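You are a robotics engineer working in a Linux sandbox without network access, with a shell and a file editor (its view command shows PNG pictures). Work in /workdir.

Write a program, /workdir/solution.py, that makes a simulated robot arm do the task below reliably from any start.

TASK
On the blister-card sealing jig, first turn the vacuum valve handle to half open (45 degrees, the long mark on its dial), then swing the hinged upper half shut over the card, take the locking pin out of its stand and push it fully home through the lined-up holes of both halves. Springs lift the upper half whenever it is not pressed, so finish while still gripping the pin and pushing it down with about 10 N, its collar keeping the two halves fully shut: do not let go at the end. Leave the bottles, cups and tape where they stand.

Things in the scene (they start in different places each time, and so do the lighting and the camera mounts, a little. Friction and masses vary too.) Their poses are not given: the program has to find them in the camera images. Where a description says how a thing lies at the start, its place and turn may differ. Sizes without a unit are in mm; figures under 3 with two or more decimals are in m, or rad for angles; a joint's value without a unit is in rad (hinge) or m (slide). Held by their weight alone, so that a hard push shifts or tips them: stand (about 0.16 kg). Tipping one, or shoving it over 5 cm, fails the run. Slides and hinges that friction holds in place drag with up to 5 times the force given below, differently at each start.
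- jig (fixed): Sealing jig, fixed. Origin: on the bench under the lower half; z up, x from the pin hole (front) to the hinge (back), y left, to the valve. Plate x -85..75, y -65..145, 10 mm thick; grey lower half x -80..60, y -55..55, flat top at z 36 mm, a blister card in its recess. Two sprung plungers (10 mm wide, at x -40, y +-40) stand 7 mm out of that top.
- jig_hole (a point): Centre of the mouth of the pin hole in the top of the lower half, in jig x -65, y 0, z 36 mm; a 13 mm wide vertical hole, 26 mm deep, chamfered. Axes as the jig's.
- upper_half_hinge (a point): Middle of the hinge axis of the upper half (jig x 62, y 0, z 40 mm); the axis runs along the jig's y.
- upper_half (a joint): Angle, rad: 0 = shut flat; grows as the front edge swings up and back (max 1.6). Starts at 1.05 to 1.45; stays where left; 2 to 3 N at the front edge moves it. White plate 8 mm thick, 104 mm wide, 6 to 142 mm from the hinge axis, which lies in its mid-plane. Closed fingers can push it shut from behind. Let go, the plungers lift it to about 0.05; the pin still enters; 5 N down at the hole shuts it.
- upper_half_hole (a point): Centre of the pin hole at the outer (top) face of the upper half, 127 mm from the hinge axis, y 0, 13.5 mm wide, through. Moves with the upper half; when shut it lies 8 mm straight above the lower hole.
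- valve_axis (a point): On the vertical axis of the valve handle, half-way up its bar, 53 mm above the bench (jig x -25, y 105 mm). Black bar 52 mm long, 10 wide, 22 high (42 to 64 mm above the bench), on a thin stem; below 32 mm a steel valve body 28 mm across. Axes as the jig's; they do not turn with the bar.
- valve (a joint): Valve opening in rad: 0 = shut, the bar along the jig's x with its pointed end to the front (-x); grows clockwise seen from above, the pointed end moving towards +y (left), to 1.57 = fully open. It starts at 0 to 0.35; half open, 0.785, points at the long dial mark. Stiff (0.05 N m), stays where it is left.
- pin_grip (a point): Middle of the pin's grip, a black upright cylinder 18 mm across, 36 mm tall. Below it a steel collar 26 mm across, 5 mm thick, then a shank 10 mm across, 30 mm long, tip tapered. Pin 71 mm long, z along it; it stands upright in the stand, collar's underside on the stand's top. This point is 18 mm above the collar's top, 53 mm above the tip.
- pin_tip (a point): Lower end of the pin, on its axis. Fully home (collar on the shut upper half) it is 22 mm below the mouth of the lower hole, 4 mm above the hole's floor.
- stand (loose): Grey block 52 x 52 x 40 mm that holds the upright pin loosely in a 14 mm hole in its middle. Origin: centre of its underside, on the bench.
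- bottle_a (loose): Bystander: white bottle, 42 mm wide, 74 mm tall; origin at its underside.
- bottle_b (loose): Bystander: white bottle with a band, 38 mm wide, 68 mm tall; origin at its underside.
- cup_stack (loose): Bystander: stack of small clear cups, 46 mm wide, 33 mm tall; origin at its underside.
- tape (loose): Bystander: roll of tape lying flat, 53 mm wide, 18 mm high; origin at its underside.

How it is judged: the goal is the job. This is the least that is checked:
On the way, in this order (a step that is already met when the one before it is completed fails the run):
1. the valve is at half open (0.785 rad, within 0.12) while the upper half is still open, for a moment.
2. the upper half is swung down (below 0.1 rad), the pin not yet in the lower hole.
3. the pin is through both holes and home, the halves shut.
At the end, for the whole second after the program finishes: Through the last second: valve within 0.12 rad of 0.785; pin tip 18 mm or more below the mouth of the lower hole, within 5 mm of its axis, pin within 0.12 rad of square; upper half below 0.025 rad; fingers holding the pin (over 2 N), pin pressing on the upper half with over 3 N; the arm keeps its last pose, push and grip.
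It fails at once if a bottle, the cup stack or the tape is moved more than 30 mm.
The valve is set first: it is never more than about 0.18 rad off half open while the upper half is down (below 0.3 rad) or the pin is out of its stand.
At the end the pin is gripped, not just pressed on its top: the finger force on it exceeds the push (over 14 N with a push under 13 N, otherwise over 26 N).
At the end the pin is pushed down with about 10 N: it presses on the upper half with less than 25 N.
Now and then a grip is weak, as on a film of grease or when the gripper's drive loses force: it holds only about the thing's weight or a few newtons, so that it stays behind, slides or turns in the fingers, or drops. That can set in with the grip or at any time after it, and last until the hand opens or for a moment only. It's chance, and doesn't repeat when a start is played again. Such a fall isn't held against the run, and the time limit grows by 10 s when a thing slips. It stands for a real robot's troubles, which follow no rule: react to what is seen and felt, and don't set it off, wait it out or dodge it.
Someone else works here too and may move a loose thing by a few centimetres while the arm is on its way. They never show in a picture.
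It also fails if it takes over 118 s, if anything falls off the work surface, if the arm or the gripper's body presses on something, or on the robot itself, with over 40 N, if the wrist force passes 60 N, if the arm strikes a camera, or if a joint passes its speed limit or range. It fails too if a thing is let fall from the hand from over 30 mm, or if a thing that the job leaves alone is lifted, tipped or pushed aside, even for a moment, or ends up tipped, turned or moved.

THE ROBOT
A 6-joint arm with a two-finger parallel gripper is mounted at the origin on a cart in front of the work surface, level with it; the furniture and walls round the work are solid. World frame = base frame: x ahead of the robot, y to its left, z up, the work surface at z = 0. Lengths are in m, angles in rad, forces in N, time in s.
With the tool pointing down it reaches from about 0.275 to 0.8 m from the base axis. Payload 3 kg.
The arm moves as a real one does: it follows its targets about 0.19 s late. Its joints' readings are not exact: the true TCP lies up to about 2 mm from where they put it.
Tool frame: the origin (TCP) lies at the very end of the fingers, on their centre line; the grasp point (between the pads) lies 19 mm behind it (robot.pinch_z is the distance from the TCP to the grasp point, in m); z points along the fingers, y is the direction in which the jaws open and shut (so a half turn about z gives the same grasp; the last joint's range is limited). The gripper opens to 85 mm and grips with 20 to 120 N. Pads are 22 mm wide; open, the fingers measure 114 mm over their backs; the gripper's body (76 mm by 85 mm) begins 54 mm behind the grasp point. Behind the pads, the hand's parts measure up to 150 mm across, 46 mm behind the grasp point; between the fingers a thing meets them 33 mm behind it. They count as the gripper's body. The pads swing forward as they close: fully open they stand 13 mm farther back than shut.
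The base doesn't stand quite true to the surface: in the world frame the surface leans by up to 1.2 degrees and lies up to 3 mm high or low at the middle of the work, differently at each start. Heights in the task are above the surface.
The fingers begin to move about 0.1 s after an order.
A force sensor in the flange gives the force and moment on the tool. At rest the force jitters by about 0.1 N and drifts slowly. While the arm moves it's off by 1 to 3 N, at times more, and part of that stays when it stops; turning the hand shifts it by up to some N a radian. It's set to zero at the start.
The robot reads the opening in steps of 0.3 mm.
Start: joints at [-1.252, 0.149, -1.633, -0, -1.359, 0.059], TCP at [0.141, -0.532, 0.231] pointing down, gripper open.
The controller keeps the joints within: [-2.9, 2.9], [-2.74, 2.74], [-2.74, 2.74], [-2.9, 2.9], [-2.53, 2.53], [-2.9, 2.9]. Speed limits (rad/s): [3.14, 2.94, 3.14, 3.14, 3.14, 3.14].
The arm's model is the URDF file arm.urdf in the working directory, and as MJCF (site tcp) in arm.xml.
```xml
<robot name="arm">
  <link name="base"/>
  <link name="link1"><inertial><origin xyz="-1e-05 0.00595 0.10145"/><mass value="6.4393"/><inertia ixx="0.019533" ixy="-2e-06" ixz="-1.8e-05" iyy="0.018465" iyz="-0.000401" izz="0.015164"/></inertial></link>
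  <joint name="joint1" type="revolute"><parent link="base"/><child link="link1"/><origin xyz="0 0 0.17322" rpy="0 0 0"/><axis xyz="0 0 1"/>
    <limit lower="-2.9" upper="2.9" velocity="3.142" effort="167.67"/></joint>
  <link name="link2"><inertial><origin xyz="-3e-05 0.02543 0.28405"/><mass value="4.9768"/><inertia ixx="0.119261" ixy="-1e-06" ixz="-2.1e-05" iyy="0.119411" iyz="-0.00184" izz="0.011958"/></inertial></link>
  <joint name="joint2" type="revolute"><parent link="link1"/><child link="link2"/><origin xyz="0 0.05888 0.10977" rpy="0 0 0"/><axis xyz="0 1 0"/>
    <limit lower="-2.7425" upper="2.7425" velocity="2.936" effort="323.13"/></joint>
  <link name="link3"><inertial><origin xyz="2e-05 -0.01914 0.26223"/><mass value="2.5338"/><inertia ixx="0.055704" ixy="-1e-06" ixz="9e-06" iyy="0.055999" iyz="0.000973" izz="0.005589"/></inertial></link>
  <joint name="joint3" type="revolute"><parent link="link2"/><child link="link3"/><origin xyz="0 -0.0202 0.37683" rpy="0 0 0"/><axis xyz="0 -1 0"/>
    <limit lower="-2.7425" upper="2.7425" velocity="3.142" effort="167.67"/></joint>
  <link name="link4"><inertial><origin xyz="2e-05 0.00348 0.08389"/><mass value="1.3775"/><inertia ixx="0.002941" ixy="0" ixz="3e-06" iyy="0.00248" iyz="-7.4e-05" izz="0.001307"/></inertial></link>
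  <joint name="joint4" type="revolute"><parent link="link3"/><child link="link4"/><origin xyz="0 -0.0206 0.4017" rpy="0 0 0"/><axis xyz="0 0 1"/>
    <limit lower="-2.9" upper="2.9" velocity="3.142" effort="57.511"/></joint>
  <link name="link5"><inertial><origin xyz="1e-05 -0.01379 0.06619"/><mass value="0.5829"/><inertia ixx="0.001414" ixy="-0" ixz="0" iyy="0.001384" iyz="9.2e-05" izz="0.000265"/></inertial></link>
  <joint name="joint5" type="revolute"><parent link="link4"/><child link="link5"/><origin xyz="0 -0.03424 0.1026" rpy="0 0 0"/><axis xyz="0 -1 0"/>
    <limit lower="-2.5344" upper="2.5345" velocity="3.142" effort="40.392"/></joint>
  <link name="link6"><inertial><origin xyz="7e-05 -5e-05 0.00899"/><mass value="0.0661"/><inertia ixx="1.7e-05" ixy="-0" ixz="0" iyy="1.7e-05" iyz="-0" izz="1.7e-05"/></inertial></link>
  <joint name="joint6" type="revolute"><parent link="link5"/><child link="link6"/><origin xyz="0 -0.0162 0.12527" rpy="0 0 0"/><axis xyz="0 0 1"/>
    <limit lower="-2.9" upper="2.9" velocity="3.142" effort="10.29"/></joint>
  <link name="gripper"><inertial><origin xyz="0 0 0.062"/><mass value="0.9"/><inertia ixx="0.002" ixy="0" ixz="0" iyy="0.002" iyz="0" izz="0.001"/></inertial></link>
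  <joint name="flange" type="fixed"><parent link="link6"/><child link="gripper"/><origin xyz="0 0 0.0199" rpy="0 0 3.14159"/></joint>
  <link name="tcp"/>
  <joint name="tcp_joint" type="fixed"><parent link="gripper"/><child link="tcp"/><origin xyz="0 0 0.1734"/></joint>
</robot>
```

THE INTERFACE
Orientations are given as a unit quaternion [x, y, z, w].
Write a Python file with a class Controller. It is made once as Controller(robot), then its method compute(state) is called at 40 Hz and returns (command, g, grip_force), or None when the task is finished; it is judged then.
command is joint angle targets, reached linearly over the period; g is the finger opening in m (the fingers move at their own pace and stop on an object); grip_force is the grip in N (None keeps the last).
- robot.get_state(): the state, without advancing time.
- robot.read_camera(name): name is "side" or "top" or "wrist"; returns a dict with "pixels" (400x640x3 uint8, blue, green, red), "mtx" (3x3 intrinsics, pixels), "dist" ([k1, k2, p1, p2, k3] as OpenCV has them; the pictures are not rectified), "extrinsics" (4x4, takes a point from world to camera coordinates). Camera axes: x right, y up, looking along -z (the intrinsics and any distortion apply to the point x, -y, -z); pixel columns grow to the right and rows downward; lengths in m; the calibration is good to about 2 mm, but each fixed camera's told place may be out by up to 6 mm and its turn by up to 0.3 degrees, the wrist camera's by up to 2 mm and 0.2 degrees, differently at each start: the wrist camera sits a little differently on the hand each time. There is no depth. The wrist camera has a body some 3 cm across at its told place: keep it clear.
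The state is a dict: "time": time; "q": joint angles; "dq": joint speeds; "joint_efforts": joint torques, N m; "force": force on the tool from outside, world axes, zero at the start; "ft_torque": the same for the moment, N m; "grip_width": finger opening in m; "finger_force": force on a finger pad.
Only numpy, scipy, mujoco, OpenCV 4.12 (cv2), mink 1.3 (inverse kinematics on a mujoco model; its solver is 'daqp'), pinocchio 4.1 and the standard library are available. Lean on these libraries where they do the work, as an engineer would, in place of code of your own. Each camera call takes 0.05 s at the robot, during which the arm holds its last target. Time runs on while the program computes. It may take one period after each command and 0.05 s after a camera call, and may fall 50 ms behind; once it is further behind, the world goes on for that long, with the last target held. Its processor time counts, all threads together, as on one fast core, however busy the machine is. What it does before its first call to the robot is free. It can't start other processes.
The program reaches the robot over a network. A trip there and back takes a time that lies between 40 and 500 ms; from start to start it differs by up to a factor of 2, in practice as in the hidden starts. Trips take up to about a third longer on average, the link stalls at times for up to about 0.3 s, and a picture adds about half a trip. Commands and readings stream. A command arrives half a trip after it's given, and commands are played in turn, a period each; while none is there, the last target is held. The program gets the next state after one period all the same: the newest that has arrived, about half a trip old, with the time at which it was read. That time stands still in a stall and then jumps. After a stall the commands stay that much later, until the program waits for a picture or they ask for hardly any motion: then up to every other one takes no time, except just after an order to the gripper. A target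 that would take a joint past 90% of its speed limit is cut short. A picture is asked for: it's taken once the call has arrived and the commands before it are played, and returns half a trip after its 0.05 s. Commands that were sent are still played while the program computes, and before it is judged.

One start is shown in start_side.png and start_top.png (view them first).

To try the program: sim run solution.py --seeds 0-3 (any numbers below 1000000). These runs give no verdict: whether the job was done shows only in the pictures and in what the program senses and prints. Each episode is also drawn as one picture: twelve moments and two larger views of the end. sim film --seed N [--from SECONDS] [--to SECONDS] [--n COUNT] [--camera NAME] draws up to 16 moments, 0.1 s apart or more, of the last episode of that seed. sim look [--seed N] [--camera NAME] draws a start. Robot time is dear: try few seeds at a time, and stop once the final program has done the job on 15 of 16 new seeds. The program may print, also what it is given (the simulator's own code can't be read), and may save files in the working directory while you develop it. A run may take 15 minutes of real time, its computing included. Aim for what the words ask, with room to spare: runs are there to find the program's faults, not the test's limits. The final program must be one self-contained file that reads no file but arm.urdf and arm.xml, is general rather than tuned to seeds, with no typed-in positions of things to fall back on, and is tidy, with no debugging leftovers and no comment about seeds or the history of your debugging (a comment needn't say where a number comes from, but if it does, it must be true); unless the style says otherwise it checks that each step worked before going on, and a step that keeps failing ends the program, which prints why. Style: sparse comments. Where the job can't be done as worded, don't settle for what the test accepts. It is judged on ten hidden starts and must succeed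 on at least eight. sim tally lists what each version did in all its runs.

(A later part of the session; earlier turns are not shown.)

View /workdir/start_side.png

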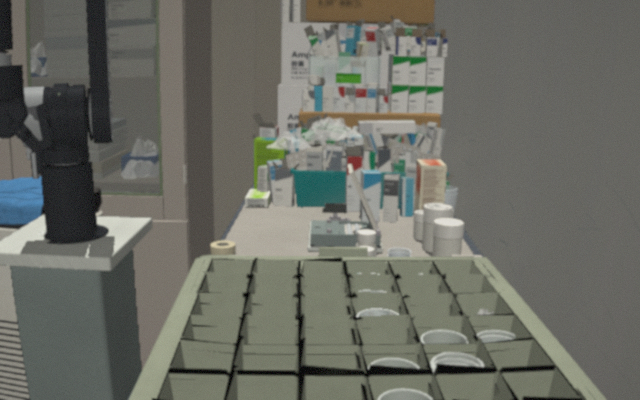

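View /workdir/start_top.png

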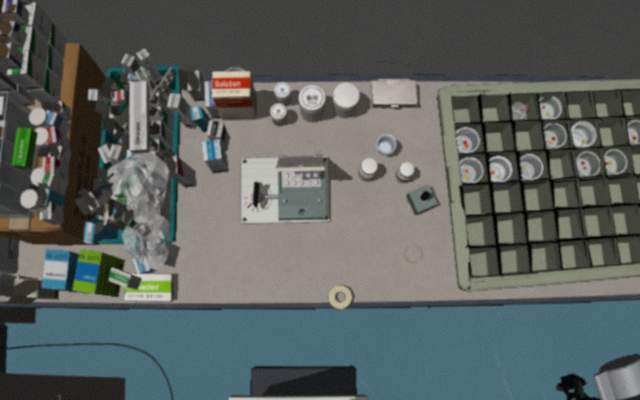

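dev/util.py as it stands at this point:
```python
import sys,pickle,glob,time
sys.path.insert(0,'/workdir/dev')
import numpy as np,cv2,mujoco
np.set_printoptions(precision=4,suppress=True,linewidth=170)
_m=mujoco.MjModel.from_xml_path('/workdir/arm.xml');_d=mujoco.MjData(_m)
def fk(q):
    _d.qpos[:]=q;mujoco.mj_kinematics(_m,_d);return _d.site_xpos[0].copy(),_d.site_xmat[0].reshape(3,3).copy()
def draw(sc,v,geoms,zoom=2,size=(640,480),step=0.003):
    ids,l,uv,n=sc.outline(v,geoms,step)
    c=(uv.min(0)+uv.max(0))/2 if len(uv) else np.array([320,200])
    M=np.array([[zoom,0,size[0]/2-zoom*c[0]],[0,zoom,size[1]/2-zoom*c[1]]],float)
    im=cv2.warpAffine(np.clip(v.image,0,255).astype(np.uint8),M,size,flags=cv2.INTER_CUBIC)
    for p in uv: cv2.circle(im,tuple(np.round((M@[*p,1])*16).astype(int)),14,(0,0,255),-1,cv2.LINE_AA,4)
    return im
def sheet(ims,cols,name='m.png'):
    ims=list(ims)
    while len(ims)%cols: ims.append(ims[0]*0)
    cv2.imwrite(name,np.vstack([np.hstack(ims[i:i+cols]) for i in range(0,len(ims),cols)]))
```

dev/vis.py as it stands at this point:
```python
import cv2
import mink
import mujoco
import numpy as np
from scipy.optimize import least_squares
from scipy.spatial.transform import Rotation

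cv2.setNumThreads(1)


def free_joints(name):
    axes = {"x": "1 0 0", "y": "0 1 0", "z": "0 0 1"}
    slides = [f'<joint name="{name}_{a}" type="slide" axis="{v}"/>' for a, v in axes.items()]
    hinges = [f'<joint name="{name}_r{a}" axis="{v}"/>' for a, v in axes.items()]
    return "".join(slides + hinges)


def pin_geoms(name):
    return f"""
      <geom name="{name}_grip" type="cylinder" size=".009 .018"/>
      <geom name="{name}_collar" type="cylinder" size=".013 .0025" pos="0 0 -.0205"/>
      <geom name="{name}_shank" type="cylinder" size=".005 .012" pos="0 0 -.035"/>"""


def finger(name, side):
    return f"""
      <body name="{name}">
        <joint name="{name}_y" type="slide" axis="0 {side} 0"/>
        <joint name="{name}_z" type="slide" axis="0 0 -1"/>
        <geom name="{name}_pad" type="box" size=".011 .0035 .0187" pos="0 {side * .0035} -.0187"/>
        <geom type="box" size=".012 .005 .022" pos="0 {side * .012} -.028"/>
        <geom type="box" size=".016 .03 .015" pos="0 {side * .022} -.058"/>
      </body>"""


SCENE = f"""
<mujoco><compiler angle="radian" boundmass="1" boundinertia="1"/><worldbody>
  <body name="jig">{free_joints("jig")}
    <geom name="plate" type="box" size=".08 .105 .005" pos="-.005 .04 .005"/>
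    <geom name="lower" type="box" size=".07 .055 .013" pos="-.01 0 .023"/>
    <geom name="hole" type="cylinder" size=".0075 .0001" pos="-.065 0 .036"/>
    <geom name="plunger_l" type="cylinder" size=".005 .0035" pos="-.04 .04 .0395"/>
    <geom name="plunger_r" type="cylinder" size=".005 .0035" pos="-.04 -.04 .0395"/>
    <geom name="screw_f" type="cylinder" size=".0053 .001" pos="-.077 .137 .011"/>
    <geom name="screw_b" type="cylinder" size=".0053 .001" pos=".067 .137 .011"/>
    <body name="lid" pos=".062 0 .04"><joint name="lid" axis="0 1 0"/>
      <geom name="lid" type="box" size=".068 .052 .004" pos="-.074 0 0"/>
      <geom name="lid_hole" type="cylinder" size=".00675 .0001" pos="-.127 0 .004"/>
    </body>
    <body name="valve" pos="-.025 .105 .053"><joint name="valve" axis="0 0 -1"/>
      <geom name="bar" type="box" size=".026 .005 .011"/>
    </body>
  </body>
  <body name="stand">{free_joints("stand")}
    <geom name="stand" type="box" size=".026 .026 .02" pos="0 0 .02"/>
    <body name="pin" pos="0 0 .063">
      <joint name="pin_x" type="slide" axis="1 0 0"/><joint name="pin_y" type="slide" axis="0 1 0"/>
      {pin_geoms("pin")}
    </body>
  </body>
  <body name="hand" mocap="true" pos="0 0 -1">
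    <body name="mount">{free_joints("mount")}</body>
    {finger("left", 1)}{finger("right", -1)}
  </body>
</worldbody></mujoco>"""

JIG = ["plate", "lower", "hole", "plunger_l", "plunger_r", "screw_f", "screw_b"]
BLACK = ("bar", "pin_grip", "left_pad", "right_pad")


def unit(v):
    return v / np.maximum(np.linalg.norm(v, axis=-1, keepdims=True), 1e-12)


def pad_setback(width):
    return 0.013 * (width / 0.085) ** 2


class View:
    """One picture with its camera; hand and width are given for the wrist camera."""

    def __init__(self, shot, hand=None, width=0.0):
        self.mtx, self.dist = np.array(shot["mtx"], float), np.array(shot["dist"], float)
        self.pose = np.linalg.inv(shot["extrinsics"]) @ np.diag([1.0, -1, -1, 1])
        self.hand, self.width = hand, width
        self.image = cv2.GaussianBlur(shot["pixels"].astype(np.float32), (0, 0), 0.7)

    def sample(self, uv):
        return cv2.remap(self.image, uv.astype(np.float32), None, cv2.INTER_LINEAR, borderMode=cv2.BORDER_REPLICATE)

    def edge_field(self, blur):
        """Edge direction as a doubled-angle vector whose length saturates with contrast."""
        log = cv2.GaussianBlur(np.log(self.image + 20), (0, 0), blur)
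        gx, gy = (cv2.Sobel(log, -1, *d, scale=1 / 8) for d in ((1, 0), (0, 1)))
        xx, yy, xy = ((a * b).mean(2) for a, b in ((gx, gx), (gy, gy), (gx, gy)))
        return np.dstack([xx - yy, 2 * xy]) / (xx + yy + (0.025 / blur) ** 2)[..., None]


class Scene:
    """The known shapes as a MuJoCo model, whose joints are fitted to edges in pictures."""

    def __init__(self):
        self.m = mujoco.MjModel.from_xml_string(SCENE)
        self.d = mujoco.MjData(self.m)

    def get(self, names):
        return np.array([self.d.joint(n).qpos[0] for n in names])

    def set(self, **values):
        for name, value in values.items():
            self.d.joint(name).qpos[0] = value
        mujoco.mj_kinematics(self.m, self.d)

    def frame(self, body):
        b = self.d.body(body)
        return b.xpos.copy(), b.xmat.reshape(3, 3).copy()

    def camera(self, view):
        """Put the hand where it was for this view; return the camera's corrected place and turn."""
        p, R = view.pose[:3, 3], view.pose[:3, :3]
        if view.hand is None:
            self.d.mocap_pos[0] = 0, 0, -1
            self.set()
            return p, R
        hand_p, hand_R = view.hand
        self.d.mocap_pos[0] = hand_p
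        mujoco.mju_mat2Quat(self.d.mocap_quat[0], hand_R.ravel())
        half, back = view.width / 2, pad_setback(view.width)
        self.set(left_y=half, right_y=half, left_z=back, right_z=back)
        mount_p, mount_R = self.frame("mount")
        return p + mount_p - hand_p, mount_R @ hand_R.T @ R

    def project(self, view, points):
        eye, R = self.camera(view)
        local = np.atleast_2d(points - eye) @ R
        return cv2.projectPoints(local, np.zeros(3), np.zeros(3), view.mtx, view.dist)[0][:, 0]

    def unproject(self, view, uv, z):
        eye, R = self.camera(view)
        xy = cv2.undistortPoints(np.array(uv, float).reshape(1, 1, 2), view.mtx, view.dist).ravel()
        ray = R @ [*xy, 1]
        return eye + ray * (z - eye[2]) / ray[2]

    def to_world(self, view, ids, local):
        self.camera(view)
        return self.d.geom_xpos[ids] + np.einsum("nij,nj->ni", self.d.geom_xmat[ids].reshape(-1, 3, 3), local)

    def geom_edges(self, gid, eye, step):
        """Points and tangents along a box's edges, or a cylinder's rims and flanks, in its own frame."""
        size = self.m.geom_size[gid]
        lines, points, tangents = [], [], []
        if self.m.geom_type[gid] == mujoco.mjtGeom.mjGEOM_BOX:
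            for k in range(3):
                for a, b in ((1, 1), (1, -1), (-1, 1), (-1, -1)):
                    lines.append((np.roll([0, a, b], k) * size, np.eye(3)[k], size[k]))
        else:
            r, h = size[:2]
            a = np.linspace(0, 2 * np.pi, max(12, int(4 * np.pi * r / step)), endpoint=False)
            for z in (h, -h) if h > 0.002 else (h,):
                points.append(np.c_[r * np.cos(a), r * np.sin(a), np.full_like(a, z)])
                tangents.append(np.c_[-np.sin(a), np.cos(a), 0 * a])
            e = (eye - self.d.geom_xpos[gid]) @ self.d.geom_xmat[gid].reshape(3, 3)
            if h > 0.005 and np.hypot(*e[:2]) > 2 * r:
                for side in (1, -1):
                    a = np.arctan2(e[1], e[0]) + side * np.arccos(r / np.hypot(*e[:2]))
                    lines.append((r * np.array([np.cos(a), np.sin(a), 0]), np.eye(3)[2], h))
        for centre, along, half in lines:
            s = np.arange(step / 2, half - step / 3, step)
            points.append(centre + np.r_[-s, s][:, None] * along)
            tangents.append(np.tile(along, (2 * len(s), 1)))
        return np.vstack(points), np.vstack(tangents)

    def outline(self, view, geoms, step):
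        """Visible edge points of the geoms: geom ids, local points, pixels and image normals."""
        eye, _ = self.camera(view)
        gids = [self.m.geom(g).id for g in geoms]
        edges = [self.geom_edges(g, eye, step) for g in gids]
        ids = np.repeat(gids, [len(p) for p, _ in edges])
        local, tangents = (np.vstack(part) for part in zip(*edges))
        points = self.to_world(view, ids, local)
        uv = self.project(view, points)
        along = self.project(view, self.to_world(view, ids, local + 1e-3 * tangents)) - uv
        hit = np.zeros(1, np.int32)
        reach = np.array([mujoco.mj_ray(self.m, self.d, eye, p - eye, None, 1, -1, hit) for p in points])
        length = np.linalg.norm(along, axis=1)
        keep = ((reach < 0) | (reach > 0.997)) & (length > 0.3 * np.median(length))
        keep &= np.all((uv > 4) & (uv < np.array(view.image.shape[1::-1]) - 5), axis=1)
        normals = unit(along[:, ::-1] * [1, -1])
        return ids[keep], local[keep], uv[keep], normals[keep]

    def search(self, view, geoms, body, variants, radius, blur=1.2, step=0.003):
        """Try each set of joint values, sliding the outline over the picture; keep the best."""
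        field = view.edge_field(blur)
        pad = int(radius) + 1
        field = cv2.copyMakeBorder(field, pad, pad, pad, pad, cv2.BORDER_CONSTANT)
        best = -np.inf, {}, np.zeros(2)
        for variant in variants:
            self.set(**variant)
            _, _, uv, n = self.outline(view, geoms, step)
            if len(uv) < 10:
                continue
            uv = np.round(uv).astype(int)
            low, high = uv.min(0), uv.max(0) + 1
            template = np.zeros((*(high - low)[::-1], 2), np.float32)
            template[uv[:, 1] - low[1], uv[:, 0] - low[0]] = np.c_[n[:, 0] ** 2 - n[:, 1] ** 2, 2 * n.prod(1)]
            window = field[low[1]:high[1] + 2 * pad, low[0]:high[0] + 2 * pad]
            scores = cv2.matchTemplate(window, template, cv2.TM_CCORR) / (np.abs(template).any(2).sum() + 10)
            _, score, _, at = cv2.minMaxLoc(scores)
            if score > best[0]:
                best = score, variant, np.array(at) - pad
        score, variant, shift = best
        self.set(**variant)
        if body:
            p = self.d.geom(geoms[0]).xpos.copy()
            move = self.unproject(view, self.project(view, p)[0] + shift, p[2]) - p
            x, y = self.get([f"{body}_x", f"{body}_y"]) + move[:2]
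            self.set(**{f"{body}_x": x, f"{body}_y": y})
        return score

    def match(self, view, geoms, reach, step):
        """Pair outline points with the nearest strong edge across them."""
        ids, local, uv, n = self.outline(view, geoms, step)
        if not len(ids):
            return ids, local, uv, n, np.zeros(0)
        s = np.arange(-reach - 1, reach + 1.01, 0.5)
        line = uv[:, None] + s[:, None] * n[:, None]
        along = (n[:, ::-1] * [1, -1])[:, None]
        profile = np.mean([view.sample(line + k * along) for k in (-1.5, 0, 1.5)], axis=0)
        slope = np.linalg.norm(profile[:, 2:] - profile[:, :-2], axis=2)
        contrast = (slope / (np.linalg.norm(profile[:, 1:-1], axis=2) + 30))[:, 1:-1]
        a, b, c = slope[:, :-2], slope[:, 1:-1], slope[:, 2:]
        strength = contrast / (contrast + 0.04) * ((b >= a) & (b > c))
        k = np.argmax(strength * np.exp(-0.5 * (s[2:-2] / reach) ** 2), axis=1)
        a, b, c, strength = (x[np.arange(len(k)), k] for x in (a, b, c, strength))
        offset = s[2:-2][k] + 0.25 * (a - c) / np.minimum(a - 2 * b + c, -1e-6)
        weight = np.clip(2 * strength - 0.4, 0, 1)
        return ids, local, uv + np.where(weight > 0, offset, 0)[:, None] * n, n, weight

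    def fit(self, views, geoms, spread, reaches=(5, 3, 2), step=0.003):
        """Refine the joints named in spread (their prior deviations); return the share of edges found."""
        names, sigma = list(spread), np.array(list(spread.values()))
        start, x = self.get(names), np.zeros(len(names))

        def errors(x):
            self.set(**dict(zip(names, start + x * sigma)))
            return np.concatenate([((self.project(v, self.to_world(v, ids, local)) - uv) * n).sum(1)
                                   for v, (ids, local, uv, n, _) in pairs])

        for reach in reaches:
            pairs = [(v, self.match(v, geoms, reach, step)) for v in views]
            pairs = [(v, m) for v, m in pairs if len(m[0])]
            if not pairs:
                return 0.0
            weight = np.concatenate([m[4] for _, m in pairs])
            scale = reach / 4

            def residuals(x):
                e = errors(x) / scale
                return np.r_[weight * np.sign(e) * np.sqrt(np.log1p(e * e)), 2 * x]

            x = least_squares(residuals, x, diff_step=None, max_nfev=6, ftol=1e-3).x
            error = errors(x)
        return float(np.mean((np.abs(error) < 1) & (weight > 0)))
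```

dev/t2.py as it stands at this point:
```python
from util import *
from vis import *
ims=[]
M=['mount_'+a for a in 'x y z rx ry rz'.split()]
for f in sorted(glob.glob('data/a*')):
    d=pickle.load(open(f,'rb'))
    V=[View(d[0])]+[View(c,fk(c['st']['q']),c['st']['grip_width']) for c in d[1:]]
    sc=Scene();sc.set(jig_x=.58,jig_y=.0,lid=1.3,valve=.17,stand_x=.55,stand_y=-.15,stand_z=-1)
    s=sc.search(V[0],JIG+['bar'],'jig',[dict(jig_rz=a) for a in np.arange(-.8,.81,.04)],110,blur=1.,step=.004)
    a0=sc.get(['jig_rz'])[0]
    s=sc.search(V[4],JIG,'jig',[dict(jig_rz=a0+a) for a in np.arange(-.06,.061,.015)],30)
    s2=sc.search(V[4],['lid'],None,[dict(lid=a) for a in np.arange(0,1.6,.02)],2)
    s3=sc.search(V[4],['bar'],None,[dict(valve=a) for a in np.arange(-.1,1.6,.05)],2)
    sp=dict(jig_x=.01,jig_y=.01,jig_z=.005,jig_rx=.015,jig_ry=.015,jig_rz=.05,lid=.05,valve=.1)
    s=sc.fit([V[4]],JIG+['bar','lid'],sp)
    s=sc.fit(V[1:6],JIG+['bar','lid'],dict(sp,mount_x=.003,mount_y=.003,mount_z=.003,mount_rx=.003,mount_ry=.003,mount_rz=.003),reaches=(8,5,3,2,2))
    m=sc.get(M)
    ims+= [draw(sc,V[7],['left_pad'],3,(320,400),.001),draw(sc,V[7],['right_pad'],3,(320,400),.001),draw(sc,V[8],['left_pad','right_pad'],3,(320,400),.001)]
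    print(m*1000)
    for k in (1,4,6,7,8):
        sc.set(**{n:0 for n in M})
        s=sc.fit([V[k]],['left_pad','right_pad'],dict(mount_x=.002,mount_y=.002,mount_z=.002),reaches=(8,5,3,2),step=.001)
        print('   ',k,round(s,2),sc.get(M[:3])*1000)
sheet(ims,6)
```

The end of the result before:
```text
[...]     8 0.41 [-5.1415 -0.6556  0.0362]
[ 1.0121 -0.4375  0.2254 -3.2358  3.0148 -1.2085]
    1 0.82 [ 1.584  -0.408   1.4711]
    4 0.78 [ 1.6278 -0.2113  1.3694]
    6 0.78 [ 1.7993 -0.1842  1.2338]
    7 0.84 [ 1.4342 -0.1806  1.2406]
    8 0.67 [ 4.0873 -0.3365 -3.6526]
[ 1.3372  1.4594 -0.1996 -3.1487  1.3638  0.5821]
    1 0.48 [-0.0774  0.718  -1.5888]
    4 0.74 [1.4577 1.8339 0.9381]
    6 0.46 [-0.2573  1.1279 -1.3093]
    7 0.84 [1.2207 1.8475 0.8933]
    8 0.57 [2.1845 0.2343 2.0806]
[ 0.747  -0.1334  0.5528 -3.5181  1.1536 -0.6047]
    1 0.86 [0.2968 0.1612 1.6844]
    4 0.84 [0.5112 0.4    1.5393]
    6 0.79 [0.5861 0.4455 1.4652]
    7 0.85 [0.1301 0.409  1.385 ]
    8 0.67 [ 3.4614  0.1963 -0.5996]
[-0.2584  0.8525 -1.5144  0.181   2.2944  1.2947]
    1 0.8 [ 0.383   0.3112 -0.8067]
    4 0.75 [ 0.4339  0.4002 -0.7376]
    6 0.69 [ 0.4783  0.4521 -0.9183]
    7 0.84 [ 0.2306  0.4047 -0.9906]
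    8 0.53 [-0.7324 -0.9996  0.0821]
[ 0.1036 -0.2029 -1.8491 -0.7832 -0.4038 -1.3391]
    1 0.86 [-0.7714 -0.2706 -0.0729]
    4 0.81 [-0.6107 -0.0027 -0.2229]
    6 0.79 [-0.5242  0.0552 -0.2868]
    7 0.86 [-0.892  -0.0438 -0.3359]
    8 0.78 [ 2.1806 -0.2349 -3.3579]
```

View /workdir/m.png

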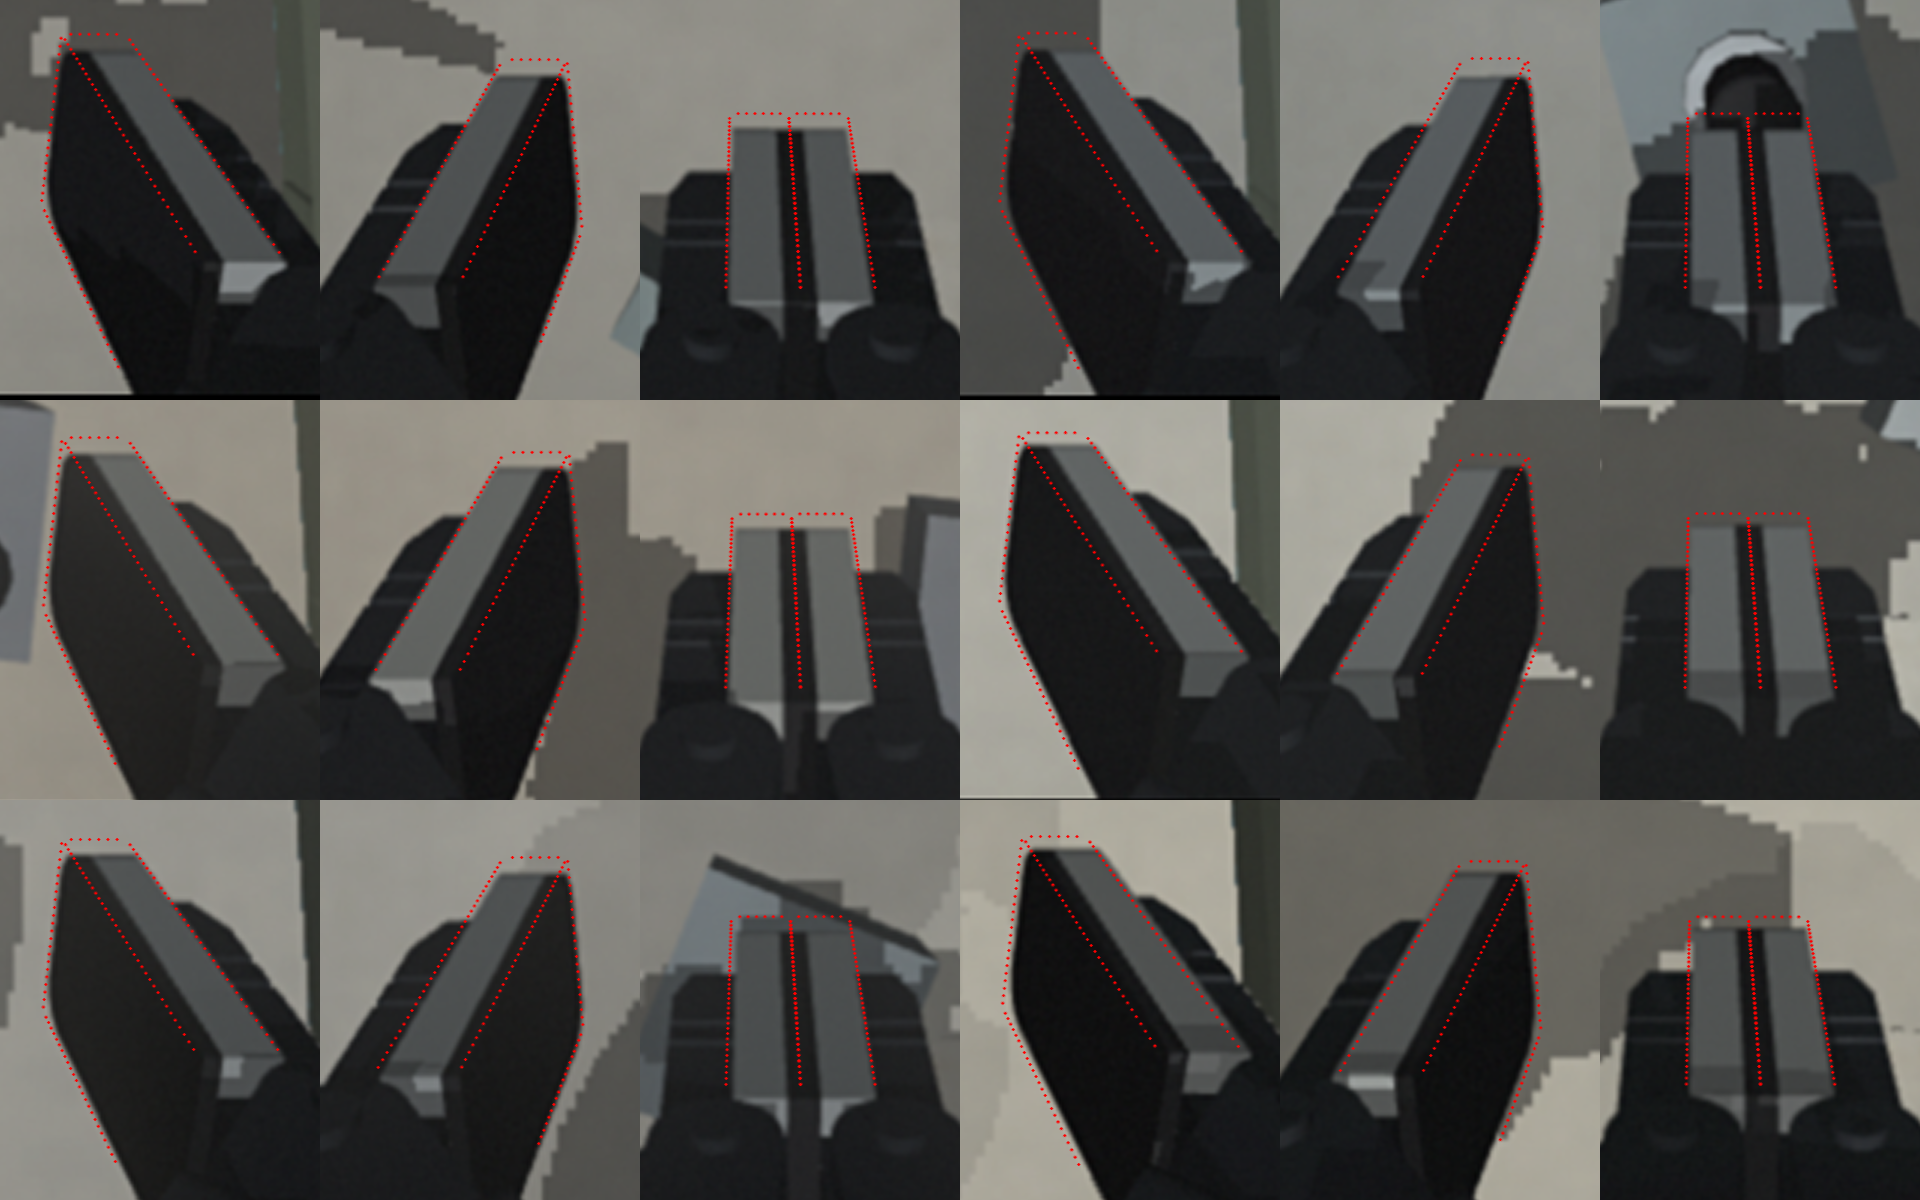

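```bash
cd /workdir; python - <<'E'
s=open('dev/vis.py').read()
a=s.index('    def geom_edges');b=s.index('    def outline')
s=s[:a]+'''    def geom_edges(self, gid, eye, step):
        """Points and tangents along a box's or cylinder's edges, in its own frame; of a black one, the silhouette."""
        size, axes = self.m.geom_size[gid], np.eye(3)
        eye = (eye - self.d.geom_xpos[gid]) @ self.d.geom_xmat[gid].reshape(3, 3)
        edges = []

        def line(centre, along, half, *faces):
            s = np.arange(step / 2, half - step / 3, step)
            edges.append(np.broadcast_arrays(centre + np.r_[-s, s][:, None] * along, along, *faces))

        if self.m.geom_type[gid] == mujoco.mjtGeom.mjGEOM_BOX:
            for k, a, b in itertools.product(range(3), (1, -1), (1, -1)):
                faces = a * axes[k - 1], b * axes[k - 2]
                line(sum(faces) * size, axes[k], size[k], *faces)
        else:
            r, h = size[:2]
            a = np.linspace(0, 2 * np.pi, max(12, int(4 * np.pi * r / step)), endpoint=False)
            out = np.c_[np.cos(a), np.sin(a), 0 * a]
            for cap in (axes[2], -axes[2]) if h > 0.002 else (axes[2],):
                edges.append(np.broadcast_arrays(r * out + h * cap, np.cross(cap, out), out, cap))
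            if h > 0.005 and np.hypot(*eye[:2]) > 2 * r:
                for side in (1, -1):
                    a = np.arctan2(eye[1], eye[0]) + side * np.arccos(r / np.hypot(*eye[:2]))
                    line(r * np.array([np.cos(a), np.sin(a), 0]), axes[2], h, eye, -eye)
        points, tangents, *faces = (np.vstack(part) for part in zip(*edges))
        facing = [((eye - points) * face).sum(1) > 0 for face in faces]
        keep = facing[0] ^ facing[1] if self.m.geom(gid).name.endswith(BLACK) else facing[0] | facing[1]
        return points[keep], tangents[keep]

'''+s[b:]
s=s.replace('BLACK = ("bar", "pin_grip", "left_pad", "right_pad")','BLACK = ("bar", "grip", "pad")').replace('import cv2\n','import itertools\n\nimport cv2\n',1)
s=s.replace('size=".011 .0035 .0187" pos="0 {side * .0035} -.0187"','size=".0108 .0035 .017" pos="0 {side * .0035} -.020"')
open('dev/vis.py','w').write(s)
E
cat > dev/t3.py <<'E'
from util import *
from vis import *
from scipy.optimize import least_squares
M=['mount_'+a for a in 'x y z rx ry rz'.split()]
items=[]
for f in sorted(glob.glob('data/a*')):
    d=pickle.load(open(f,'rb'))
    V=[View(d[0])]+[View(c,fk(c['st']['q']),c['st']['grip_width']) for c in d[1:]]
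    sc=Scene();sc.set(jig_x=.58,jig_y=.0,lid=1.3,valve=.17,stand_x=.55,stand_y=-.15,stand_z=-1)
    s=sc.search(V[0],JIG+['bar'],'jig',[dict(jig_rz=a) for a in np.arange(-.8,.81,.04)],110,blur=1.,step=.004)
    a0=sc.get(['jig_rz'])[0]
    s=sc.search(V[4],JIG,'jig',[dict(jig_rz=a0+a) for a in np.arange(-.06,.061,.015)],30)
    s2=sc.search(V[4],['lid'],None,[dict(lid=a) for a in np.arange(0,1.6,.02)],2)
    s3=sc.search(V[4],['bar'],None,[dict(valve=a) for a in np.arange(-.1,1.6,.05)],2)
    sp=dict(jig_x=.01,jig_y=.01,jig_z=.005,jig_rx=.015,jig_ry=.015,jig_rz=.05,lid=.05,valve=.1)
    s=sc.fit([V[4]],JIG+['bar','lid'],sp)
    s=sc.fit(V[1:6],JIG+['bar','lid'],dict(sp,mount_x=.003,mount_y=.003,mount_z=.003,mount_rx=.001,mount_ry=.001,mount_rz=.001),reaches=(8,5,3,2,2))
    items.append((sc,V,sc.get(M)))
def world(sc,v,ids,local,g):
    l=local.copy()
    side=np.where(ids==sc.m.geom('left_pad').id,1,-1)
    l[:,0]+=g[0]*(np.abs(l[:,0])>.01079)*np.sign(l[:,0])
    l[:,2]+=g[1]*(l[:,2]>.01699)
    l[:,1]+=side*(g[2]*(l[:,1]*side>.00349)+g[3]*(l[:,1]*side<-.00349))
    return sc.to_world(v,ids,l)
P=[(sc,V[k],sc.match(V[k],['left_pad','right_pad'],4,.001)) for sc,V,m in items for k in (1,2,4,6,7)]
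r=least_squares(lambda g:np.concatenate([((sc.project(v,world(sc,v,m[0],m[1],g/1000))-m[2])*m[3]).sum(1)*m[4] for sc,v,m in P]),np.zeros(4),loss='cauchy')
print('dx,dz,douter,dinner',r.x,np.median(abs(r.fun)))
for sc,V,m in items:
    print(m*1000)
    for k in (1,2,4,6,7):
        sc.set(**{n:0 for n in M})
        s=sc.fit([V[k]],['left_pad','right_pad'],dict(mount_x=.002,mount_y=.002,mount_z=.002),reaches=(8,5,3,2),step=.001)
        print('   ',k,round(s,2),sc.get(M[:3])*1000)
E
python dev/t3.py
```

```text
dx,dz,douter,dinner [-0.7812  1.319   0.7041 -0.1346] 0.6992497881465738
[ 2.2014  0.1742 -0.5853 -0.1874 -0.3386 -0.7903]
    1 0.87 [ 2.0478  0.0545 -2.3364]
    2 0.92 [ 1.9698  0.2053 -2.2108]
    4 0.87 [ 2.0823  0.2502 -2.4228]
    6 0.89 [ 2.1472  0.2858 -2.4987]
    7 0.87 [ 1.9547  0.2341 -2.5792]
[ 1.4256 -0.2513  0.2752 -2.7379  1.8243 -0.68  ]
    1 0.88 [ 1.5337 -0.4551 -1.4417]
    2 0.88 [ 1.4224 -0.2613 -1.3649]
    4 0.87 [ 1.5351 -0.2145 -1.5125]
    6 0.9 [ 1.6449 -0.163  -1.6727]
    7 0.87 [ 1.3946 -0.2311 -1.6596]
[ 1.3443  1.6652 -0.0312 -2.2907  1.1793  0.3136]
    1 0.88 [ 1.2857  1.6189 -1.8511]
    2 0.88 [ 1.2133  1.7832 -1.7788]
    4 0.88 [ 1.3011  1.8277 -2.0346]
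    6 0.9 [ 1.3808  1.8499 -1.9672]
    7 0.89 [ 1.1982  1.7891 -2.0566]
[ 0.7817  0.4319  0.3761 -1.9788  0.9796 -0.4337]
    1 0.89 [ 0.3484  0.1367 -1.3021]
    2 0.88 [ 0.2379  0.334  -1.228 ]
    4 0.89 [ 0.3638  0.4027 -1.4366]
    6 0.87 [ 0.4404  0.4471 -1.5103]
    7 0.87 [ 0.2196  0.3726 -1.5739]
[-0.0765  0.8169 -1.4429  0.2398  1.8718  0.8479]
    1 0.92 [ 0.2582  0.3001 -3.7395]
    2 0.88 [ 0.1211  0.3749 -3.6774]
    4 0.9 [ 0.2721  0.4135 -3.7663]
    6 0.88 [ 0.3074  0.4453 -3.8882]
    7 0.88 [ 0.1147  0.3929 -3.9587]
[ 0.1112 -0.1093 -1.924  -0.6195 -0.4285 -0.8899]
    1 0.85 [-0.7843 -0.2362 -3.029 ]
    2 0.85 [-0.9099 -0.041  -2.9813]
    4 0.86 [-0.7621  0.0242 -3.2013]
    6 0.86 [-0.6906  0.0627 -3.2401]
    7 0.86 [-0.9352 -0.0085 -3.3087]
```

```bash
cd /workdir; python - <<'E'
s=open('dev/vis.py').read()
s=s.replace('size=".0108 .0035 .017" pos="0 {side * .0035} -.020"','size=".0104 .0037 .018" pos="0 {side * .0036} -.0195"')
s=s.replace('''    {finger("left", 1)}{finger("right", -1)}
''','''    {finger("left", 1)}{finger("right", -1)}
    <body name="held" quat="0 1 0 0">{free_joints("held")}{pin_geoms("held")}</body>
''')
s=s.replace('''        self.d = mujoco.MjData(self.m)
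''','''        self.d = mujoco.MjData(self.m)
        self.set(held_z=AWAY)
''')
s=s.replace('BLACK =','AWAY = -5.0\nBLACK =')
open('dev/vis.py','w').write(s)
E
sed -i 's/>.01079/>.01039/; s/>.01699/>.01799/; s/>.00349/>.00369/; s/<-.00349/<-.00369/' dev/t3.py; python dev/t3.py | grep -v '^    [1246]'
cat > dev/ctl.py <<'E'


def tool(yaw, lean=0.0):
    """Hand pointing down, camera towards yaw, its top leaning away from the camera side."""
    return Rotation.from_euler("ZY", [yaw, -lean]).as_matrix() @ np.diag([1.0, -1, -1])


def ease(u):
    return u ** 3 * (10 - 15 * u + 6 * u * u)


class Failed(Exception):
    pass


DT = 0.025
UP = np.array([0.0, 0.0, 1.0])
LEAN = 0.33
HALF_OPEN = np.pi / 4
PADS = ["left_pad", "right_pad"]
PIN = ["pin_grip", "pin_collar"]
HELD = ["held_grip", "held_collar", "held_shank"]


class Controller:
    def __init__(self, robot):
        self.robot = robot
        self.scene = Scene()
        model = mujoco.MjModel.from_xml_path("arm.xml")
        self.config = mink.Configuration(model)
        self.task = mink.FrameTask("tcp", "site", 1.0, 0.3)
        self.limits = [mink.ConfigurationLimit(model)]
        self.opening, self.grip = 0.085, 30.0
        self.mount = None
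        self.steps = self.run()

    def compute(self, state):
        self.state = state
        try:
            next(self.steps)
        except StopIteration:
            return None
        except Failed as why:
            print("Stopped:", why)
            return None
        return self.q, self.opening, self.grip

    def note(self, *a):
        print(f"{self.state['time']:.1f}", *a)

    def fk(self, q):
        self.config.update(q)
        pose = self.config.get_transform_frame_to_world("tcp", "site")
        return pose.translation(), pose.rotation().as_matrix()

    def ik(self, p, R):
        self.config.update(self.q)
        self.task.set_target(mink.SE3.from_rotation_and_translation(mink.SO3.from_matrix(R), p))
        for _ in range(60):
            step = mink.solve_ik(self.config, [self.task], 1.0, "daqp", 1e-7, limits=self.limits)
            self.config.integrate_inplace(step, min(1.0, 0.2 / (np.abs(step).max() + 1e-9)))
            if np.linalg.norm(self.task.compute_error(self.config)) < 2e-5:
                return self.config.q.copy()
        raise Failed(f"the arm cannot reach {np.round(p, 3)}")

    def aim(self, p, R):
        self.q, self.p, self.R = self.ik(p, R), p, R

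    def wait(self, seconds):
        for _ in range(round(seconds / DT)):
            yield

    def settle(self, tolerance=0.0012):
        for _ in range(60):
            if np.abs(self.state["q"] - self.q).max() < tolerance:
                return
            yield

    def swing(self, p, R):
        start, goal = self.q, self.ik(p, R)
        n = int(max(0.8, 1.3 * np.abs(goal - start).max()) / DT)
        for i in range(n):
            self.q = start + ease((i + 1) / n) * (goal - start)
            yield
        self.p, self.R = p, R

    def follow(self, path, seconds, limit=25.0):
        """Run along path(0..1); on a force over the limit go back to where it arose and return False."""
        tare = self.state["force"].copy()
        n = max(2, int(seconds / DT))
        for i in range(n):
            if np.linalg.norm(self.state["force"] - tare) > limit:
                yield from self.give_way()
                return False
            self.aim(*path(ease((i + 1) / n)))
            yield
        return True

    def give_way(self):
        start, goal = self.q, self.state["q"].copy()
        n = 1 + int(np.abs(goal - start).max() / 0.02)
        for i in range(n):
            self.q = start + (i + 1) / n * (goal - start)
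            yield
        self.p, self.R = self.fk(goal)

    def move(self, p, R=None, speed=0.18, limit=25.0):
        p0, R0 = self.p, self.R
        turn = Rotation.from_matrix((R0 if R is None else R) @ R0.T).as_rotvec()
        seconds = max(np.linalg.norm(p - p0) / speed, np.linalg.norm(turn) / 0.8) + 0.3
        return (yield from self.follow(
            lambda u: (p0 + u * (p - p0), Rotation.from_rotvec(u * turn).as_matrix() @ R0), seconds, limit))

    def travel(self, p, R=None, speed=0.18):
        if not (yield from self.move(p, R, speed)):
            raise Failed("the hand met something on its way")

    def fingers(self, opening, grip=30.0):
        """Order an opening and wait until the fingers have reached it or stopped on something."""
        self.opening, self.grip = opening, grip
        start, widths = self.state["time"], []
        while self.state["time"] < start + 2.5:
            yield
            widths.append((self.state["time"], self.state["grip_width"]))
            now, width = widths[-1]
            recent = [w for t, w in widths if t > now - 0.2]
            if abs(width - opening) < 0.002 or (now > start + 0.9 and len(recent) > 4 and np.ptp(recent) < 0.0005):
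                return

    def look(self):
        yield from self.settle()
        shot = self.robot.read_camera("wrist")
        self.state = self.robot.get_state()
        camera = np.linalg.inv(shot["extrinsics"])
        if self.mount is None:
            p, R = self.fk(self.state["q"])
            self.mount = shot["extrinsics"] @ np.block([[R, p[:, None]], [np.eye(4)[3]]])
        hand = camera @ self.mount
        return View(shot, (hand[:3, 3], hand[:3, :3]), self.state["grip_width"])

    def jig(self, x, y, z):
        p, R = self.scene.frame("jig")
        return p + R @ [x, y, z]

    @property
    def jig_yaw(self):
        return self.scene.get(["jig_rz"])[0]

    def run(self):
        self.q = self.state["q"].copy()
        self.p, self.R = self.fk(self.q)
        yield from self.survey()
        yield from self.set_valve()
        yield from self.shut_lid()
        yield from self.take_pin()
        yield from self.insert_pin()

    def survey(self):
        sc = self.scene
        top = View(self.robot.read_camera("top"))
        sc.set(jig_x=0.55, stand_x=0.55, stand_z=AWAY, lid=1.25, valve=0.17)
        s = sc.search(top, JIG + ["bar"], "jig", [{"jig_rz": a} for a in np.arange(-0.8, 0.81, 0.04)], 130, 1.0, 0.004)
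        sc.set(stand_z=0)
        s2 = sc.search(top, ["stand", "pin_grip"], "stand", [{"stand_rz": a} for a in np.arange(0, 1.57, 0.1)], 160, 0.8, 0.002)
        self.note("top", s, s2, sc.get(["jig_x", "jig_y", "jig_rz", "stand_x", "stand_y"]))
        yield from self.travel(self.p + 0.08 * UP)
        yield from self.swing(self.jig(-0.07, 0.05, 0.225), tool(self.jig_yaw, LEAN))
        view = yield from self.look()
        s = sc.fit([view], PADS, {f"mount_{a}": 0.002 for a in "xyz"}, (8, 5, 3, 2), 0.001)
        self.note("mount", s, sc.get([f"mount_{a}" for a in "xyz"]) * 1000)
        s = sc.search(view, JIG, "jig", [{"jig_rz": self.jig_yaw + a} for a in np.arange(-0.06, 0.061, 0.015)], 30)
        s2 = sc.search(view, ["lid"], None, [{"lid": a} for a in np.arange(0.9, 1.6, 0.02)], 1)
        s3 = sc.search(view, ["bar"], None, [{"valve": a} for a in np.arange(-0.1, 1.6, 0.05)], 2)
        s4 = sc.fit([view], JIG + ["bar", "lid"], dict(jig_x=.01, jig_y=.01, jig_z=.004, jig_rx=.012, jig_ry=.012, jig_rz=.05, lid=.05, valve=.1))
        self.note("jig", s, s2, s3, s4, sc.d.qpos[:8])

    def valve_pose(self, angle, lift=0.0):
        p, R = self.scene.frame("jig")
        hand = R @ tool(-angle, LEAN)
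        return self.jig(-0.025, 0.105, 0.056 + lift) + 0.010 * hand[:, 2], hand

    def read_valve(self):
        sc = self.scene
        view = yield from self.look()
        s = sc.search(view, ["bar"], None, [{"valve": a} for a in np.arange(-0.1, 1.6, 0.05)], 4)
        s2 = sc.fit([view], JIG + ["bar"], dict(jig_x=.003, jig_y=.003, jig_z=.002, jig_rx=.005, jig_ry=.005, jig_rz=.005, valve=.1), step=0.002)
        self.note("valve", s, s2, sc.d.qpos[:8])
        return sc.get(["valve"])[0]

    def set_valve(self):
        angle = self.scene.get(["valve"])[0]
        self.opening = 0.04
        yield from self.travel(*self.valve_pose(angle, 0.15))
        yield from self.travel(*self.valve_pose(angle, 0.04))
        angle = yield from self.read_valve()
        for _ in range(4):
            yield from self.travel(*self.valve_pose(angle), speed=0.06)
            yield from self.settle()
            yield from self.fingers(0.0, 30)
            self.note("grip", self.state["grip_width"], self.state["finger_force"])
            ok = yield from self.follow(lambda u: self.valve_pose(angle + u * (HALF_OPEN - angle)), 2.5, 35)
            yield from self.settle()
            yield from self.fingers(0.04)
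            yield from self.travel(self.p + 0.04 * UP)
            angle = yield from self.read_valve()
            if abs(angle - HALF_OPEN) < 0.04:
                return
        raise Failed("valve")

    def lid_pose(self, angle):
        c, s = np.cos(angle), np.sin(angle)
        R = self.scene.frame("jig")[1]
        return self.jig(0.062 - 0.116 * c + 0.004 * s + 0.011, 0, 0.04 + 0.116 * s + 0.004 * c), R @ tool(0)

    def shut_lid(self):
        sc = self.scene
        start = sc.get(["lid"])[0] + 0.13
        self.opening = 0.0
        yield from self.travel(np.r_[self.p[:2], 0.215])
        p, R = self.lid_pose(start)
        yield from self.travel(np.r_[p[:2], 0.215], R)
        yield from self.travel(p, R, 0.08)
        self.note("push")
        ok = yield from self.follow(lambda u: self.lid_pose(start + u * (0.025 - start)), 4.0, 35)
        yield from self.settle()
        self.note("pushed", ok)
        yield from self.travel(self.p + 0.02 * UP)
        self.opening = 0.04
        yield from self.travel(self.jig(-0.065, 0, 0.11), tool(0))
        view = yield from self.look()
        s = sc.search(view, ["lid", "lid_hole"], None, [{"lid": a} for a in np.arange(0, 0.5, 0.01)], 2)
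        s2 = sc.fit([view], JIG + ["bar", "lid", "lid_hole"], dict(jig_x=.003, jig_y=.003, jig_z=.002, jig_rx=.005, jig_ry=.005, jig_rz=.005, valve=.05, lid=.03), step=0.002)
        self.note("lid", s, s2, sc.d.qpos[:8])

    def take_pin(self):
        sc = self.scene
        p, R = sc.frame("jig")
        x, y = sc.get(["stand_x", "stand_y"])
        sc.set(stand_z=p[2] - R[:2, 2] @ ([x, y] - p[:2]), stand_rx=sc.get(["jig_rx"])[0], stand_ry=sc.get(["jig_ry"])[0])
        yield from self.travel(np.array([x - 0.01, y, 0.15]), tool(0))
        for k, radius in enumerate((110, 20)):
            view = yield from self.look()
            s = sc.search(view, ["stand"] + PIN, "stand", [{"stand_rz": a} for a in np.arange(0, 1.57, 0.06)], radius, step=0.002)
            s2 = sc.fit([view], ["stand"] + PIN, dict(stand_x=.004, stand_y=.004, stand_z=.004, stand_rz=.05, pin_x=.0015, pin_y=.0015), step=0.0015)
            pin, _ = sc.frame("pin")
            self.note("stand", s, s2, sc.d.qpos[8:16], pin)
            if k == 0:
                yield from self.travel(pin + 0.028 * UP)
        yield from self.travel(pin - 0.014 * UP, speed=0.06)
        yield from self.settle()
        yield from self.fingers(0.0, 50)
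        self.note("grip", self.state["grip_width"], self.state["finger_force"])
        yield from self.travel(self.p + 0.075 * UP, speed=0.08)
        sc.set(pin_x=AWAY, held_z=0.014)
        yield from self.read_held()

    def read_held(self):
        sc = self.scene
        view = yield from self.look()
        s = sc.fit([view], HELD, dict(held_x=.002, held_y=.0005, held_z=.002, held_ry=.03), step=0.001)
        self.note("held", s, sc.get(["held_x", "held_y", "held_z", "held_ry"]))
        return view

    def pin_pose(self, height):
        R = self.scene.frame("jig")[1] @ tool(-self.jig_yaw)
        x, y, z, a = self.scene.get(["held_x", "held_y", "held_z", "held_ry"])
        tip = np.array([x - 0.053 * np.sin(a), -y, -z + 0.053 * np.cos(a)])
        return self.jig(-0.065, 0, 0.036 + height) - R @ tip, R

    def insert_pin(self):
        sc = self.scene
        yield from self.travel(*self.pin_pose(0.045))
        view = yield from self.read_held()
        s2 = sc.fit([view], JIG + ["bar", "lid", "lid_hole"], dict(jig_x=.003, jig_y=.003, jig_z=.002, jig_rx=.005, jig_ry=.005, jig_rz=.005, valve=.05, lid=.03), step=0.002)
        self.note("lid", s2, sc.d.qpos[:8])
        yield from self.travel(*self.pin_pose(0.02))
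        yield from self.settle()
        yield from self.wait(0.3)
        tare = self.state["force"].copy()
        self.note("insert")
        h = 0.02
        while h > -0.03 and (self.state["force"] - tare)[2] < 10:
            h -= DT * (0.008 if h > -0.016 else 0.0015)
            self.aim(*self.pin_pose(h))
            yield
        self.note("home", h)
        yield from self.wait(3)
        view = yield from self.read_held()
        s2 = sc.fit([view], JIG + ["bar", "lid"], dict(jig_x=.001, jig_y=.001, jig_z=.001, valve=.05, lid=.05), (8, 5, 3, 2), step=0.002)
        self.note("lid", s2, sc.d.qpos[:8], self.state["force"] - tare)
E
cat > dev/log.py <<'E'


import pickle, os, time as _time
np.set_printoptions(precision=4, suppress=True, linewidth=170, legacy='1.25')
_C = Controller
class _R:
    def __init__(s, r, shots): s.r, s.shots = r, shots; s.pinch_z = r.pinch_z
    def get_state(s): return s.r.get_state()
    def read_camera(s, n):
        c = s.r.read_camera(n); s.shots.append(dict(c, name=n, st=s.r.get_state())); return c
class Controller(_C):
    def __init__(s, robot):
        s.shots, s.rows, s.fits = [], [], []
        super().__init__(_R(robot, s.shots))
        f, g = s.scene.fit, s.scene.search
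        def fit(views, geoms, *a, **k):
            r = f(views, geoms, *a, **k); s.fits.append(('fit', len(s.shots)-1, geoms, r, s.scene.d.qpos.copy())); return r
        def search(view, geoms, *a, **k):
            r = g(view, geoms, *a, **k); s.fits.append(('search', len(s.shots)-1, geoms, r, s.scene.d.qpos.copy())); return r
        s.scene.fit, s.scene.search = fit, search
    def compute(s, st):
        try: r = super().compute(st)
        except Exception:
            import traceback; print(traceback.format_exc()); r = None
        s.rows.append((st, s.q.copy(), s.opening))
        if r is None:
            name = f"data/r_{int(_time.time())%100000}_{os.getpid()}.pkl"; print(name)
            pickle.dump(dict(shots=s.shots, rows=s.rows, fits=s.fits, mount=s.mount), open(name, 'wb'))
        return r
E
cat dev/vis.py dev/ctl.py dev/log.py > dev/try.py; sim run dev/try.py --seeds 0-1
```

```text
dx,dz,douter,dinner [-0.4831 -0.0907  0.3511 -0.0392] 0.5780515054295934
[ 2.1993  0.1896 -0.5923 -0.1562 -0.3402 -0.7069]
    7 0.84 [ 2.0329  0.2687 -0.6634]
[ 1.4183 -0.2339  0.2682 -2.7104  1.8345 -0.638 ]
    7 0.83 [ 1.4412 -0.1625  0.1266]
[ 1.3485  1.6629 -0.0309 -2.299   1.1758  0.3212]
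    7 0.84 [ 1.268   1.8312 -0.1646]
[ 0.7849  0.438   0.3627 -1.9658  0.9772 -0.4169]
    7 0.83 [0.2653 0.4283 0.2314]
[-0.0924  0.821  -1.4291  0.2677  1.8894  0.8471]
    7 0.83 [ 0.213   0.4377 -2.0083]
[ 0.1192 -0.1051 -1.9251 -0.6152 -0.4615 -0.8587]
    7 0.88 [-0.8025  0.0289 -1.3723]
seed 0: ran (57.28 s, 2.17 s of it while the program computed)
  peaks (forces smoothed over 0.04 s; joint_speed as a share of its limit): {'wrist_N': 32.19, 'joint_speed': 0.55}
  printed:
    0.0 top 0.5851143301137804 0.5625447551096519 [ 0.581  -0.0255 -0.28    0.5431 -0.2385]
    4.6 mount 0.8235294117647058 [ 1.5566 -0.2332  0.2412]
    4.6 jig 0.5860987412681652 0.6510116857126218 0.73126336802607 0.7425068119891008 [ 0.5768 -0.024   0.0007  0.0063 -0.0057 -0.2919  1.4567  0.2335]
    7.5 valve 0.7496866079477164 0.6893617021276596 [ 0.5753 -0.0242  0.0028  0.001  -0.0026 -0.2923  1.4567  0.2352]
    9.9 grip 0.009423 33.726840019226074
    15.9 valve 0.7397306148822491 0.8373205741626795 [ 0.576  -0.0244  0.0034  0.003   0.0055 -0.29    1.4567  0.7735]
    19.4 push
    24.9 pushed True
    27.2 lid 0.7372840463298641 0.8629213483146068 [ 0.5764 -0.0243  0.0017  0.0096  0.     -0.2925  0.0563  0.7755]
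    30.1 stand 0.6900648850661057 0.8280871670702179 [ 0.5373 -0.233   0.0012  0.0096  0.      0.2729 -0.001   0.0001] [ 0.5363 -0.2337  0.0642]
    31.9 stand 0.6228144683374097 0.7251184834123223 [ 0.5376 -0.2331  0.002   0.0096  0.      0.2744 -0.001   0.    ] [ 0.5367 -0.2339  0.065 ]
    34.4 grip 0.016403 50.441962480545044
    36.4 held 0.6910994764397905 [-0.0002  0.0003  0.0141 -0.0328]
    38.8 held 0.6798029556650246 [-0.0006  0.0001  0.0136 -0.0381]
    38.8 lid 0.8926174496644296 [ 0.5763 -0.0243  0.0013  0.0113  0.0002 -0.2933  0.058   0.7748]
    40.1 insert
    50.9 home -0.025412499999999838
    55.8 held 0.9565217391304348 [-0.0011 -0.0002  0.0149 -0.0391]
    55.8 lid 0.7657342657342657 [ 0.5764 -0.0244  0.002   0.0113  0.0002 -0.2933  0.0162  0.7729] [-1.1384  1.933  15.4307]
    data/r_18239_1299.pkl
seed 1: ran (52.53 s, 2.27 s of it while the program computed)
  peaks (forces smoothed over 0.04 s; joint_speed as a share of its limit): {'wrist_N': 36.1, 'joint_speed': 0.51}
  printed:
    0.0 top 0.5514710166237571 0.5545498840790942 [ 0.5786  0.0254  0.28    0.5005 -0.2824]
    4.2 mount 0.8627450980392157 [ 1.3202  1.6815 -0.0601]
    4.2 jig 0.5232273699289345 0.5962385768212642 0.6666134544040846 0.8177842565597667 [0.5829 0.018  0.0002 0.0017 0.021  0.2698 1.1611 0.053 ]
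    7.0 valve 0.7184221848197605 0.7632183908045977 [ 0.5836  0.0182  0.0015 -0.0042  0.0134  0.2724  1.1611  0.0568]
    9.3 grip 0.009423 33.45815420150757
    15.0 valve 0.7018406909445057 0.8437978560490046 [ 0.5838  0.0182  0.0009 -0.0044  0.0175  0.2695  1.1611  0.7743]
    18.6 push
    24.1 pushed True
    26.1 lid 0.6475201053219242 0.7921348314606742 [ 0.584   0.0179  0.0001 -0.0053  0.0132  0.2691  0.0632  0.7602]
    29.2 stand 0.6984030365184614 0.7905236907730673 [ 0.5035 -0.2844  0.0024 -0.0053  0.0132  1.4607 -0.0002  0.0006] [ 0.5037 -0.2842  0.0654]
    30.9 stand 0.7426744978004527 0.8276699029126213 [ 0.5037 -0.2844  0.0026 -0.0053  0.0132  1.4616 -0.0001  0.0006] [ 0.504  -0.2841  0.0656]
    33.2 grip 0.016403 50.174497961997986
    35.0 held 0.6067415730337079 [0.0006 0.0001 0.0149 0.0275]
    37.9 held 0.7845303867403315 [ 0.0001  0.      0.015  -0.0109]
    37.9 lid 0.8047445255474452 [ 0.5836  0.0175 -0.001  -0.0079  0.0177  0.2656  0.0646  0.7707]
    39.2 insert
    46.3 home -0.019824999999999936
    51.1 held 0.7127659574468085 [0.001  0.0001 0.0157 0.0167]
    51.1 lid 0.6309523809523809 [ 0.5836  0.0174 -0.0004 -0.0079  0.0177  0.2656  0.001   0.7529] [-3.1695 -2.6876 14.3284]
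    data/r_18231_1300.pkl
seed 0 drawn, picture: /workdir/pics/film_9_0.png
seed 1 drawn, picture: /workdir/pics/film_9_1.png
2 run
```

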